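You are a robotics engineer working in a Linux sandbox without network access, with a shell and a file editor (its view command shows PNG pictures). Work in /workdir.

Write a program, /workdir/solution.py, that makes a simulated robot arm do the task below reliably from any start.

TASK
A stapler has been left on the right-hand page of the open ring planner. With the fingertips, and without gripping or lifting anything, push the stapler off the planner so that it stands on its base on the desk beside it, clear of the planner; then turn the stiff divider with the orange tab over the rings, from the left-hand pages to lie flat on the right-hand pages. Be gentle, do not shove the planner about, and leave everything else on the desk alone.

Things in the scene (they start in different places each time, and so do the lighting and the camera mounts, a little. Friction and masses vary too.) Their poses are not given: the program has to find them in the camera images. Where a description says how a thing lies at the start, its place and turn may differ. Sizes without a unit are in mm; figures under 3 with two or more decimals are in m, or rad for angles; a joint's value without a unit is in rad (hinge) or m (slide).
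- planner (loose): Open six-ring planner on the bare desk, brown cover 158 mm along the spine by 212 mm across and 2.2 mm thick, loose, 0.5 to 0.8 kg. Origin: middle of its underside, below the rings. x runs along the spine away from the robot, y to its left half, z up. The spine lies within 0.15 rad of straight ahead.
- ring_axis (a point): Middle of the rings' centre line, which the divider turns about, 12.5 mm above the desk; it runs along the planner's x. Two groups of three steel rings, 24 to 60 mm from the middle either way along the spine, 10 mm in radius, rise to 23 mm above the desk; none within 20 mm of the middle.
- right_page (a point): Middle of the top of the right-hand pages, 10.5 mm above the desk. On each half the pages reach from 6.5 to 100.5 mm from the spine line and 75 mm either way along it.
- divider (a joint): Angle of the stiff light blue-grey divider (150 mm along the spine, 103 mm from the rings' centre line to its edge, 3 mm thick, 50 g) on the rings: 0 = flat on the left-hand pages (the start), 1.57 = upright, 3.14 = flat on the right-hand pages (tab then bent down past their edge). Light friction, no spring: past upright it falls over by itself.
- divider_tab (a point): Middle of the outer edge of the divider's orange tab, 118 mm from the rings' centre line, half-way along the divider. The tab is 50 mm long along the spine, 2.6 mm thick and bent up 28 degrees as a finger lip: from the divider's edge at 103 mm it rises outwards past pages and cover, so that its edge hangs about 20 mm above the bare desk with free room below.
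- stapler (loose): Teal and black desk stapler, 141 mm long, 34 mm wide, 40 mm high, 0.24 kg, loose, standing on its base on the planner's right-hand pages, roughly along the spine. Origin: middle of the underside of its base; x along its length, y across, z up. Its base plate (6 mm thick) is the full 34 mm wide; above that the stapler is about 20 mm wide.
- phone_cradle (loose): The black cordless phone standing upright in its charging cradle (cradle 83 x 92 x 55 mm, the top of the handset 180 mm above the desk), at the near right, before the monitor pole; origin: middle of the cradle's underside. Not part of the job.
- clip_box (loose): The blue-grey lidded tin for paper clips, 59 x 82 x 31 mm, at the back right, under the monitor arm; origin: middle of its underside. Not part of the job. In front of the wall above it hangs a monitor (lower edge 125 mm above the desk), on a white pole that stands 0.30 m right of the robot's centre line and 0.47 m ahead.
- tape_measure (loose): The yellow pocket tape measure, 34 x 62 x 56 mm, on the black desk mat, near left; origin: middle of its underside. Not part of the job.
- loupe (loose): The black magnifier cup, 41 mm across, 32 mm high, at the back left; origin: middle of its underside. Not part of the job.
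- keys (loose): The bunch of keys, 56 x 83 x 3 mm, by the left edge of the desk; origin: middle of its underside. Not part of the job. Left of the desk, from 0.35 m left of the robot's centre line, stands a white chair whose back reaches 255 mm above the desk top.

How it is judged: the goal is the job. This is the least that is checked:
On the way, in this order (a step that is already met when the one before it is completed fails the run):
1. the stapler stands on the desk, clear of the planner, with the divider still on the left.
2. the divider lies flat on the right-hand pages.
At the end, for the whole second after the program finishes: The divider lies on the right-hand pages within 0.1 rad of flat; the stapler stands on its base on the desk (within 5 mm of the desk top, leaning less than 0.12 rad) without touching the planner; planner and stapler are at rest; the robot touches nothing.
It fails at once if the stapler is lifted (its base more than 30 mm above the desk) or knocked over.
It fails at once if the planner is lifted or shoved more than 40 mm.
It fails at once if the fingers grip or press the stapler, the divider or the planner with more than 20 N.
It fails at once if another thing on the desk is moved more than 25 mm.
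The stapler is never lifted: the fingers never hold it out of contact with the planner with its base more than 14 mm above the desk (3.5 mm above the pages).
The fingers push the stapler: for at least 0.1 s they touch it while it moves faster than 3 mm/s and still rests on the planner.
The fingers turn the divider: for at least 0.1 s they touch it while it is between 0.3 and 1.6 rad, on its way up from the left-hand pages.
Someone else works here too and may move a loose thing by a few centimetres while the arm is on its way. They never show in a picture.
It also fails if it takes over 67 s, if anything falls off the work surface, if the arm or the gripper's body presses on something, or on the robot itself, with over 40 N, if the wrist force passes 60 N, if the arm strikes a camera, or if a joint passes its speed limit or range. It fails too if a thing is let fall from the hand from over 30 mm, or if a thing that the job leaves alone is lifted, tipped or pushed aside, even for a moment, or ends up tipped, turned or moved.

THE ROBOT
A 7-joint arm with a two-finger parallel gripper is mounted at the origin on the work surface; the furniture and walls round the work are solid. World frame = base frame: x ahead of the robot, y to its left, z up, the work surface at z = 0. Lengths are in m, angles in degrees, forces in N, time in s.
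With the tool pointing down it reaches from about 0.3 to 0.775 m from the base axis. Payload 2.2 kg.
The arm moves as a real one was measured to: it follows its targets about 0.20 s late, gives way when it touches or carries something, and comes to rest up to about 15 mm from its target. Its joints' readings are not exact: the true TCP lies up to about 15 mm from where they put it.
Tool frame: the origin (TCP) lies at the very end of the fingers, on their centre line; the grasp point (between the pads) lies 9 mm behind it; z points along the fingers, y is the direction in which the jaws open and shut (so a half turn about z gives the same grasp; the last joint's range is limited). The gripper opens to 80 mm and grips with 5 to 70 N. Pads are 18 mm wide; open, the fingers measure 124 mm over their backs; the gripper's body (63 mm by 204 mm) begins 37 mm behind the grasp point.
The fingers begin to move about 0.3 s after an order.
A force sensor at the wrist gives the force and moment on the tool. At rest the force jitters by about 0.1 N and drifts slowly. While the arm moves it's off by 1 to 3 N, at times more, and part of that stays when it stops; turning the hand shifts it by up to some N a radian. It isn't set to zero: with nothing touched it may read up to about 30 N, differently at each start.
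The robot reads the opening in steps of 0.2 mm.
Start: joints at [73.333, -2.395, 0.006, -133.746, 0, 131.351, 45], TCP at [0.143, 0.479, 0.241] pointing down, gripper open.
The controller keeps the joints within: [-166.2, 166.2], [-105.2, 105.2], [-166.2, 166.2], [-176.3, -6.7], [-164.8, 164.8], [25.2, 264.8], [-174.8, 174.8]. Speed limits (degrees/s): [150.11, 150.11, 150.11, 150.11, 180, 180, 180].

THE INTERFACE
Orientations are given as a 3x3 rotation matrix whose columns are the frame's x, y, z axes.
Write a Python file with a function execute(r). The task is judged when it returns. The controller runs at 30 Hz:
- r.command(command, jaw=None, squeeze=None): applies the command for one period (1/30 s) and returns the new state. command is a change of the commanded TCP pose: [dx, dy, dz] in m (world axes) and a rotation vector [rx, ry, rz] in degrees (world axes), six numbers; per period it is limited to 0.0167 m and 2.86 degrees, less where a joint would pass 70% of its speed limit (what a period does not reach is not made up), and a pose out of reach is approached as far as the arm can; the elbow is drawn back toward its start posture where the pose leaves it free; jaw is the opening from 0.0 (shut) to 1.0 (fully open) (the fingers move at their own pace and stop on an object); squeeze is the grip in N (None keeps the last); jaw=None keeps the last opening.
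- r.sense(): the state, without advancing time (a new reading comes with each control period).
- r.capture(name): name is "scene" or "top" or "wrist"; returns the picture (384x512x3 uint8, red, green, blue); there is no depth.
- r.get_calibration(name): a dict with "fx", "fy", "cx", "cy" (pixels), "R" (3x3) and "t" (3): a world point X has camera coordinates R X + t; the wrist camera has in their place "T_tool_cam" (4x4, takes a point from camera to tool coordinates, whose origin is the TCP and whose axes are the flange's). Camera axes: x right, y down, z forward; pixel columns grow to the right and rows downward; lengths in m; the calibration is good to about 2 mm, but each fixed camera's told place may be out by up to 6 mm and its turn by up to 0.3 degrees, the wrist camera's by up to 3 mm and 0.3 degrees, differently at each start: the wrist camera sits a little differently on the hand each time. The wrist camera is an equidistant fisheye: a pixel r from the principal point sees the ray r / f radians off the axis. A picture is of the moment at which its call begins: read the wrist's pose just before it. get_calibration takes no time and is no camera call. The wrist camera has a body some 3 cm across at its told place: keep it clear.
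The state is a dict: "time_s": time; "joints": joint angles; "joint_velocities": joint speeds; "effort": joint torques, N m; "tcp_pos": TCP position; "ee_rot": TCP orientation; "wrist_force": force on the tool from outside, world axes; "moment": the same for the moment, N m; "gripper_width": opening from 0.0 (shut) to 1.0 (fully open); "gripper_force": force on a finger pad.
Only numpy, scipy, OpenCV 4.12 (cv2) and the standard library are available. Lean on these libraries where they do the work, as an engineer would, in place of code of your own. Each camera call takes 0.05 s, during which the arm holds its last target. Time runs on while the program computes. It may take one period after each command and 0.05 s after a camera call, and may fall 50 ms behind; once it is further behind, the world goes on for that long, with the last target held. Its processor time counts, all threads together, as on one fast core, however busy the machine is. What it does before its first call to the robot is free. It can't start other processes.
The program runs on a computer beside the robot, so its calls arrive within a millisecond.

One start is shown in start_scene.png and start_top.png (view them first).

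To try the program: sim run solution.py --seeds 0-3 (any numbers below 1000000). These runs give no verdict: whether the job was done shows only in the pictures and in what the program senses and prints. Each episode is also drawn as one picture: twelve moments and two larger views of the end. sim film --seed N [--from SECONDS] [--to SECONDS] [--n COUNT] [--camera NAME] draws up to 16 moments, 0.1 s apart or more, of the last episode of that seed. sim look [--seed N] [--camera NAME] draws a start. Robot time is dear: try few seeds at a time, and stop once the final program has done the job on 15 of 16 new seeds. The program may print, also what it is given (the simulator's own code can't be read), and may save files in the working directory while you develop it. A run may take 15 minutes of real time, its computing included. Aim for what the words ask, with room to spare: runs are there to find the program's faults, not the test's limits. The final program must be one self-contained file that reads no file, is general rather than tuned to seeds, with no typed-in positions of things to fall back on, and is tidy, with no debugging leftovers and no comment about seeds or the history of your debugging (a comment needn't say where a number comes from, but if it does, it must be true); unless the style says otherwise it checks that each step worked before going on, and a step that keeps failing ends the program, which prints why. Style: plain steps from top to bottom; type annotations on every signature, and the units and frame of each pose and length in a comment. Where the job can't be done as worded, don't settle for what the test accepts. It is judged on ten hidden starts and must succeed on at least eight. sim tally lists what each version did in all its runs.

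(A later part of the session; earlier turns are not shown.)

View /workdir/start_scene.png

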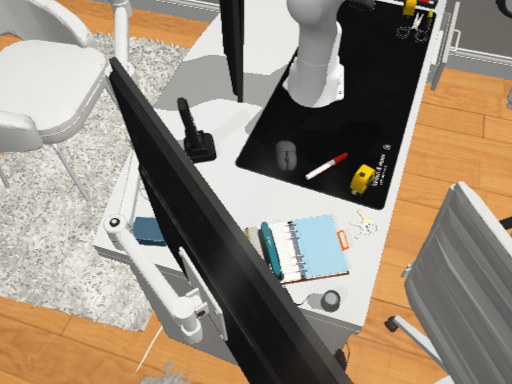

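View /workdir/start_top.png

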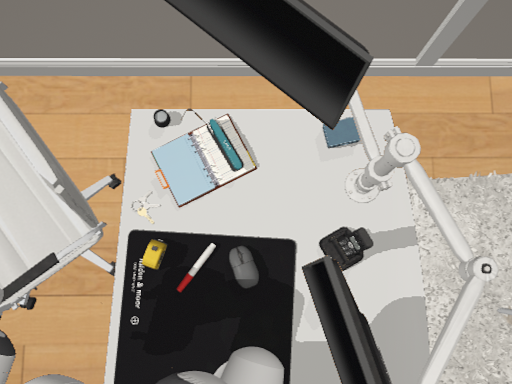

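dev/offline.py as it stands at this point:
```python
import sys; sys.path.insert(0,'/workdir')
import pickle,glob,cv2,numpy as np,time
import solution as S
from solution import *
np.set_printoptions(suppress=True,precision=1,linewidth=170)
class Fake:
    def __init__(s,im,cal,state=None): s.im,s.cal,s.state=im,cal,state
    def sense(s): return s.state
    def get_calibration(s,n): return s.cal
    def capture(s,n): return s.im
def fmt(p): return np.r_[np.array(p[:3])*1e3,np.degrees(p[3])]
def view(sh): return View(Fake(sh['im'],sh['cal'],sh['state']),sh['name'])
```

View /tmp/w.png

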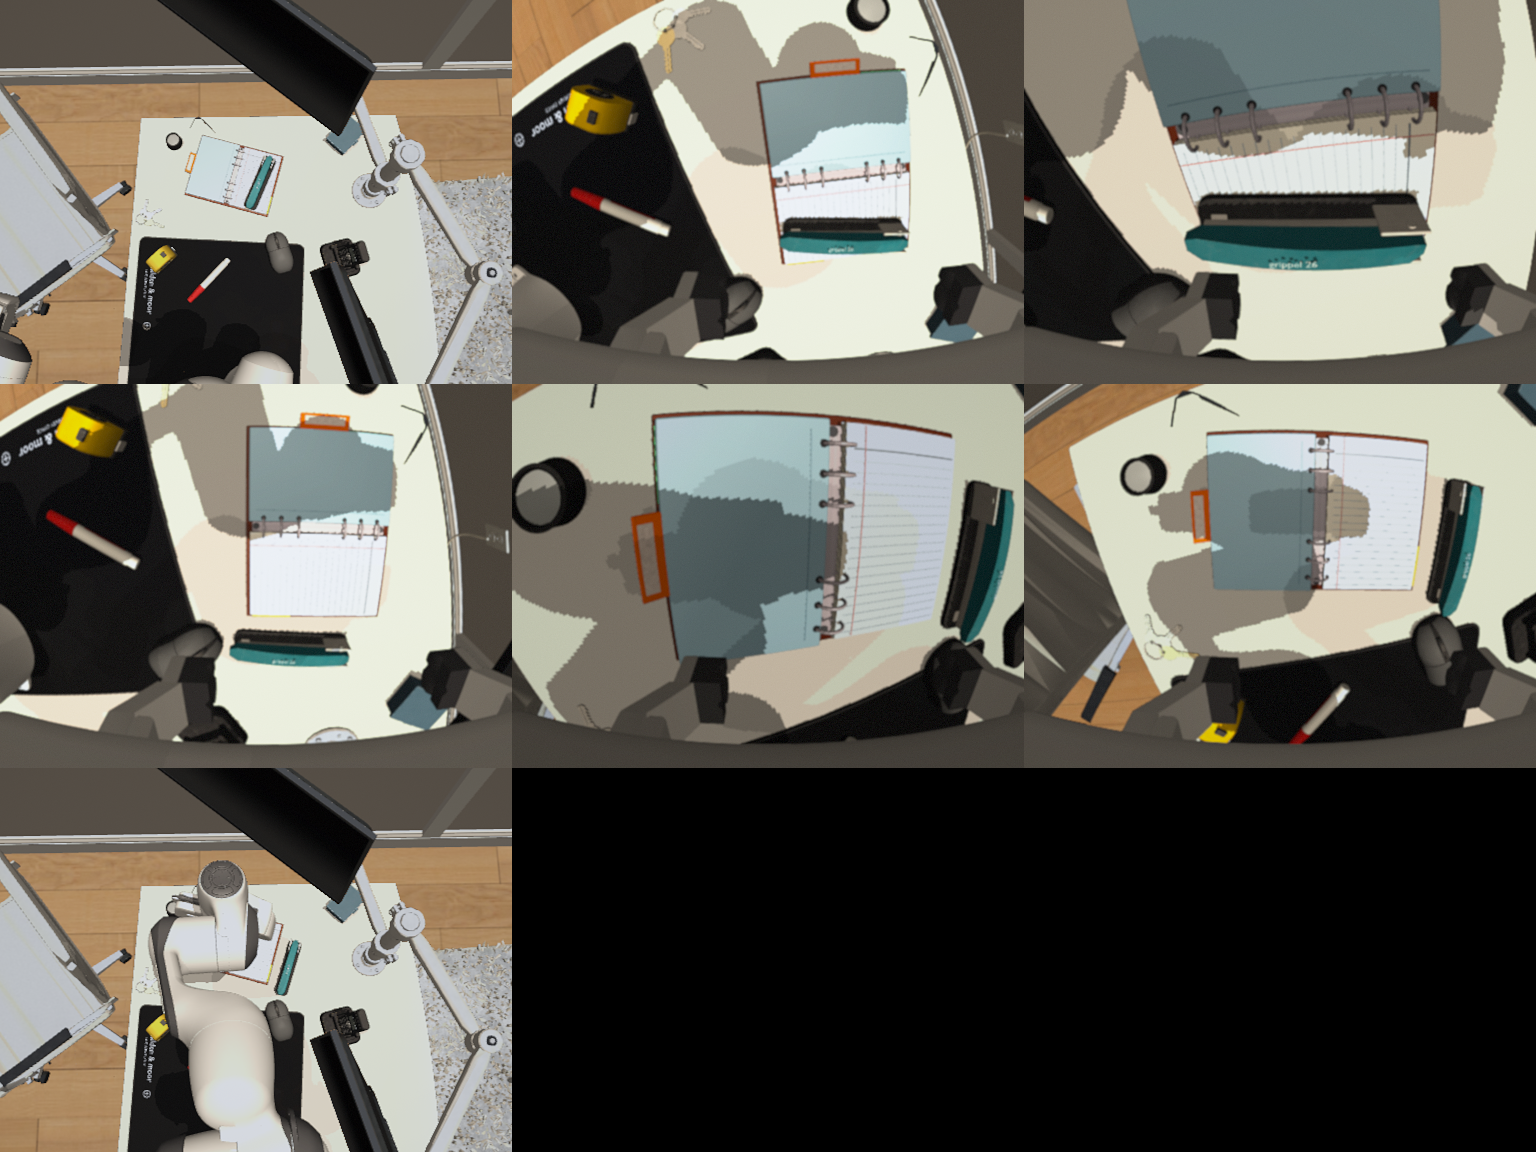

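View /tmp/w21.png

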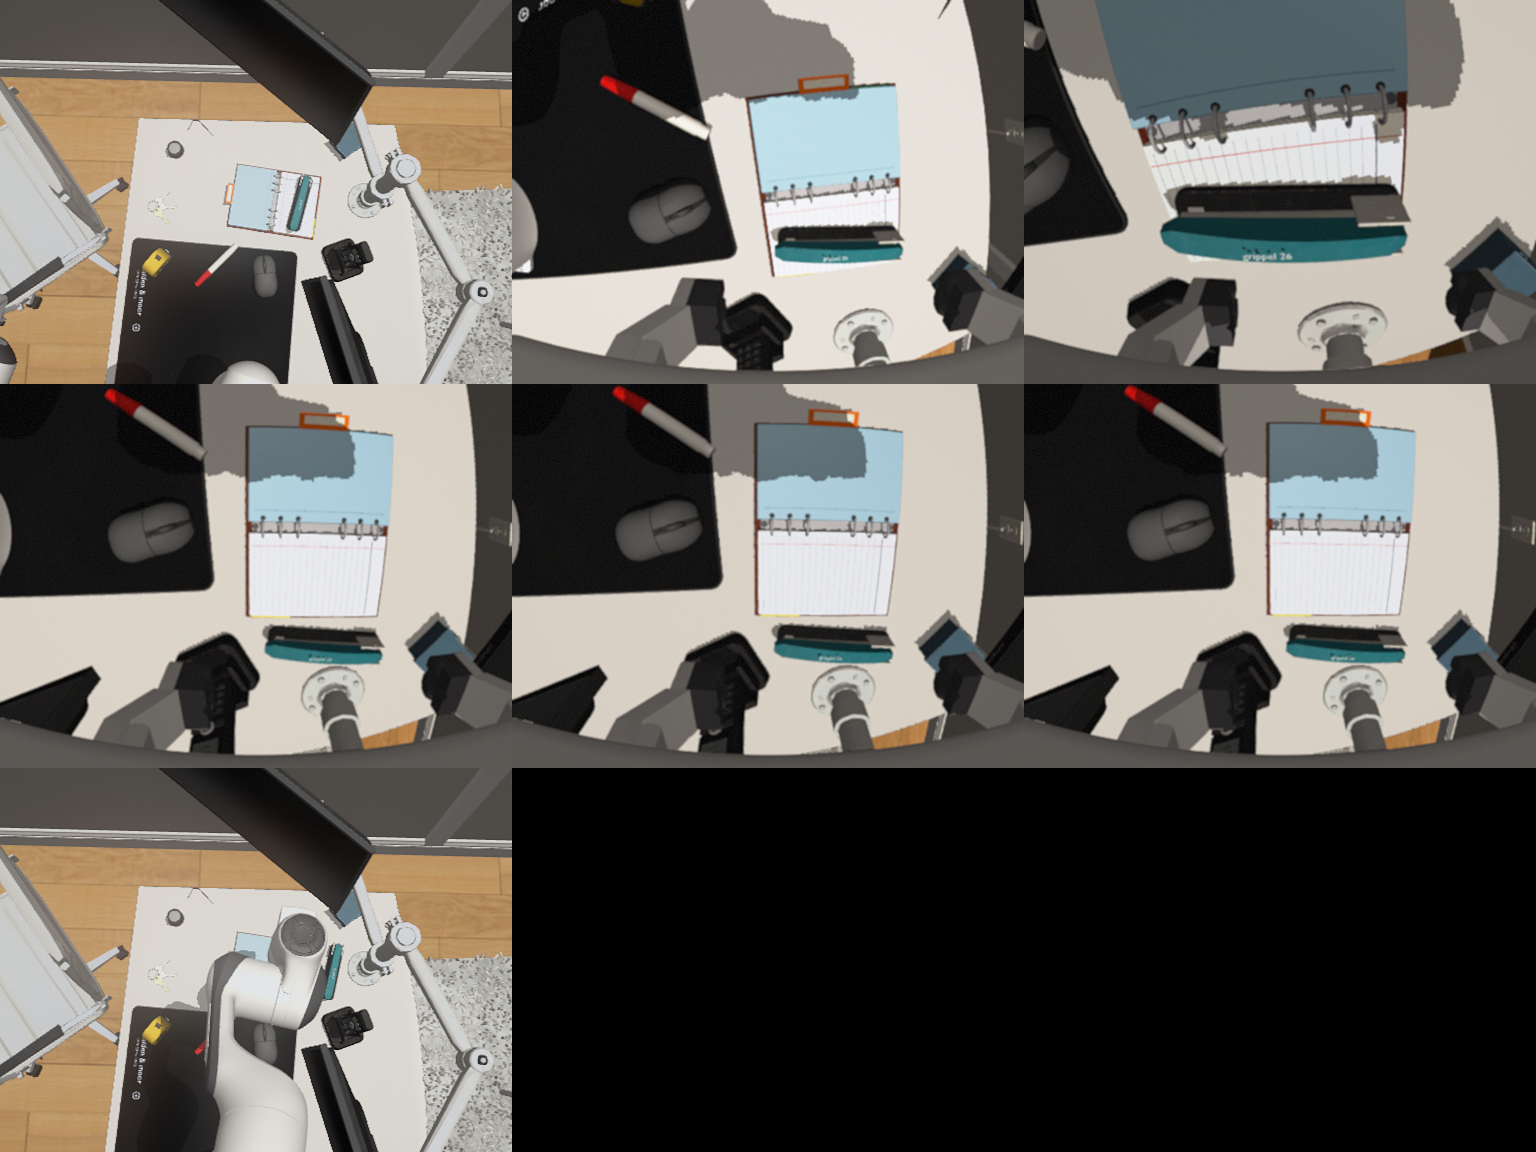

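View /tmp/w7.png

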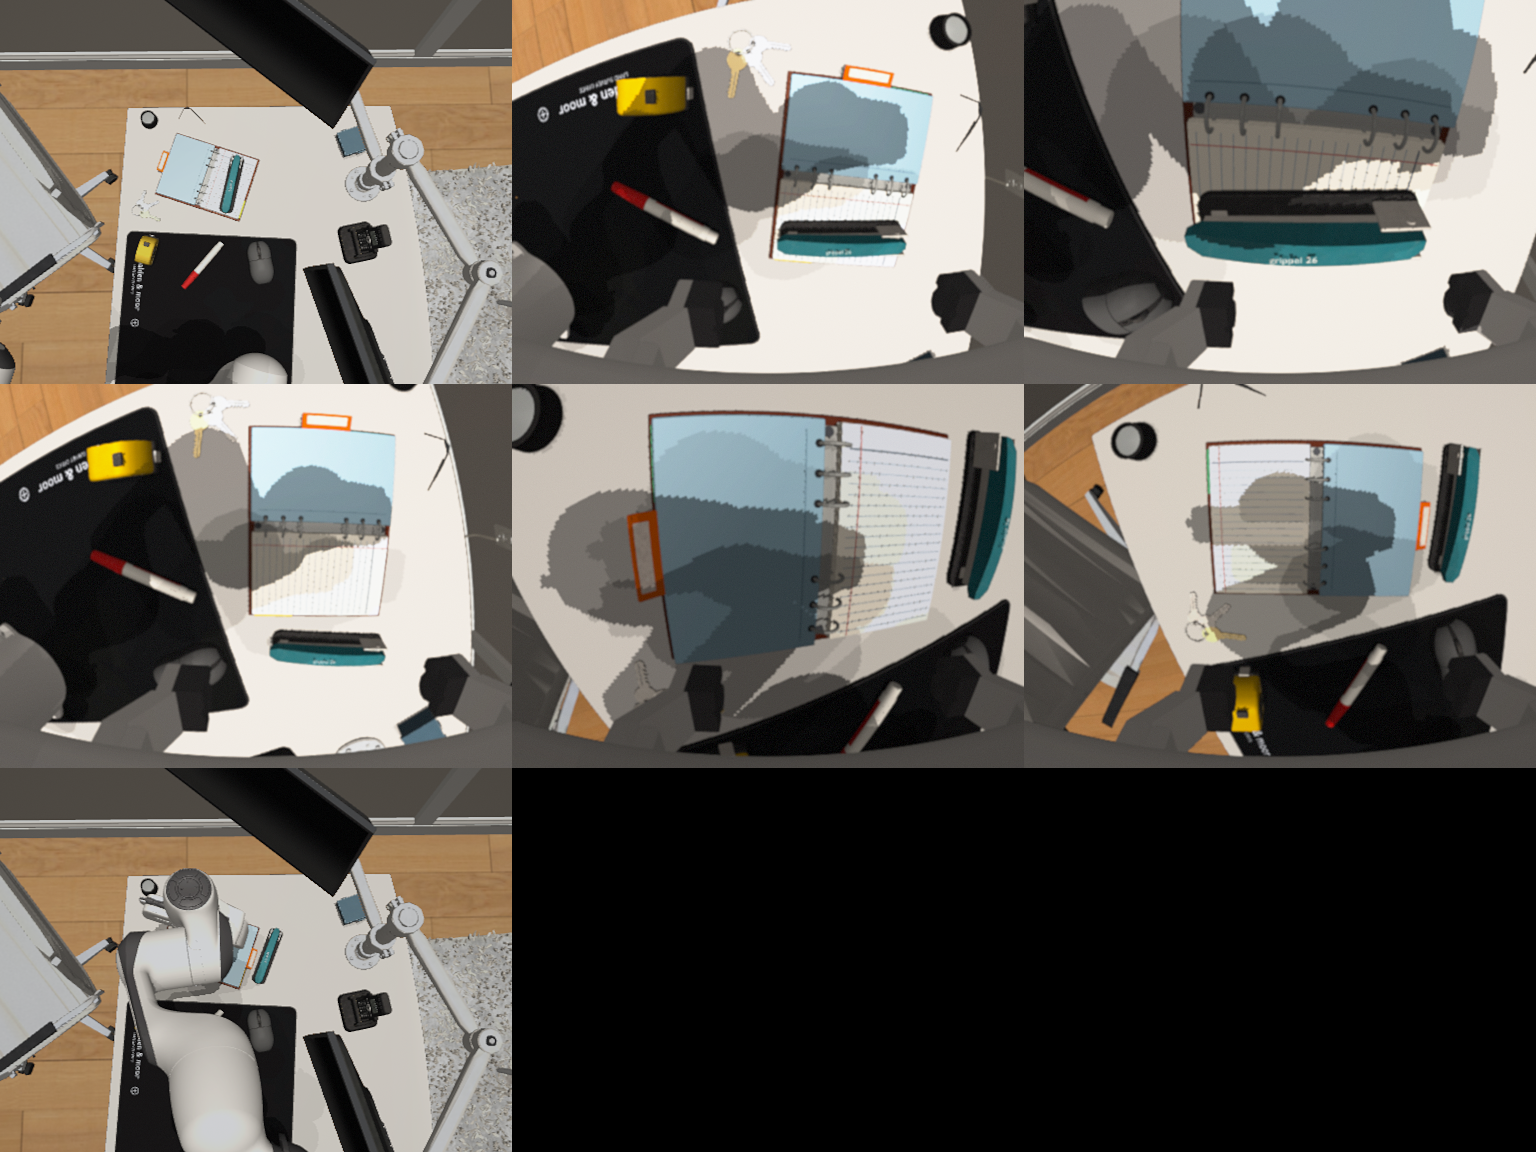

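```bash
cd /workdir; cat > dev/reg.py <<'E'
import sys;sys.path.insert(0,'dev')
from offline import *
def plan(v,c,n):
    g=(np.indices((n,n)).transpose(1,2,0)-n//2)*0.002+c[:2]
    px=v.project(np.dstack([g,np.full((n,n),c[2])])).astype(np.float32)
    b=cv2.remap(v.image.mean(2),px[...,0],px[...,1],cv2.INTER_LINEAR)
    ok=v.shows_scene(px.reshape(-1,2)).reshape(n,n) if v.on_wrist else None
    return b,ok
out=[]
for k in sys.argv[1:]:
    L=pickle.load(open(f'data/r_{k}.pkl','rb'));V=[view(s) for s in L['shots']]
    loc=[e for e in L['ev'] if e[0]=='locate'];top=Clutter(V[0])
    row=[]
    for v,e in zip((V[1],V[3]),loc):
        pl=e[2][0];c=np.array([0.36,loc[0][2][0][1],pl[2]])
        a,ok=plan(v,c,151);b,_=plan(V[0],c*[1,1,0],191)
        fa=np.clip(a,0.15,0.3);fb=np.clip(b,0.4,0.6)
        r=cv2.matchTemplate(fb,fa,cv2.TM_CCOEFF_NORMED,mask=ok.astype(np.float32));r=cv2.resize(r,None,fx=5,fy=5,interpolation=cv2.INTER_CUBIC)
        i=np.unravel_index(r.argmax(),r.shape);sh=((np.array(i)-2)/5-20)*2
        print(k,'mat shift',sh,round(r.max(),2),'planner in top frame',pl[:2]*1e3+sh,'stapler shift',(top.stapler-loc[0][2][1])[:2]*1e3)
        row+=[np.pad((fa-.15)/.15*ok+0.5*~ok,20)]
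    out.append(np.hstack(row+[(fb-.4)/.2]))
cv2.imwrite('/tmp/m.png',cv2.resize(np.vstack(out)*255,None,fx=1.5,fy=1.5))
E
python3 dev/reg.py 68727 39395 13522 49919
```

View /tmp/m.png

```text
68727 mat shift [-6.4 20.8] 0.94 planner in top frame [533.3 -28.7] stapler shift [-8.7 17.1]
68727 mat shift [-4.8 20.8] 0.86 planner in top frame [533.5 -31.4] stapler shift [-8.7 17.1]
39395 mat shift [-14.8  14.4] 0.92 planner in top frame [515.9  39.5] stapler shift [-16.3  12.3]
39395 mat shift [-13.6  15.6] 0.89 planner in top frame [515.9  38.6] stapler shift [-16.3  12.3]
13522 mat shift [-11.2  15.2] 0.91 planner in top frame [496.4  82. ] stapler shift [-12.2  12. ]
13522 mat shift [-10.4  18.8] 0.88 planner in top frame [496.6  82.6] stapler shift [-12.2  12. ]
49919 mat shift [-6.4 23.2] 0.87 planner in top frame [470.  -63.2] stapler shift [-8.3 19.5]
49919 mat shift [-4.  21.2] 0.78 planner in top frame [470.1 -67.8] stapler shift [-8.3 19.5]
[ WARN:0@0.791] global loadsave.cpp:1063 imwrite_ Unsupported depth image for selected encoder is fallbacked to CV_8U.
```

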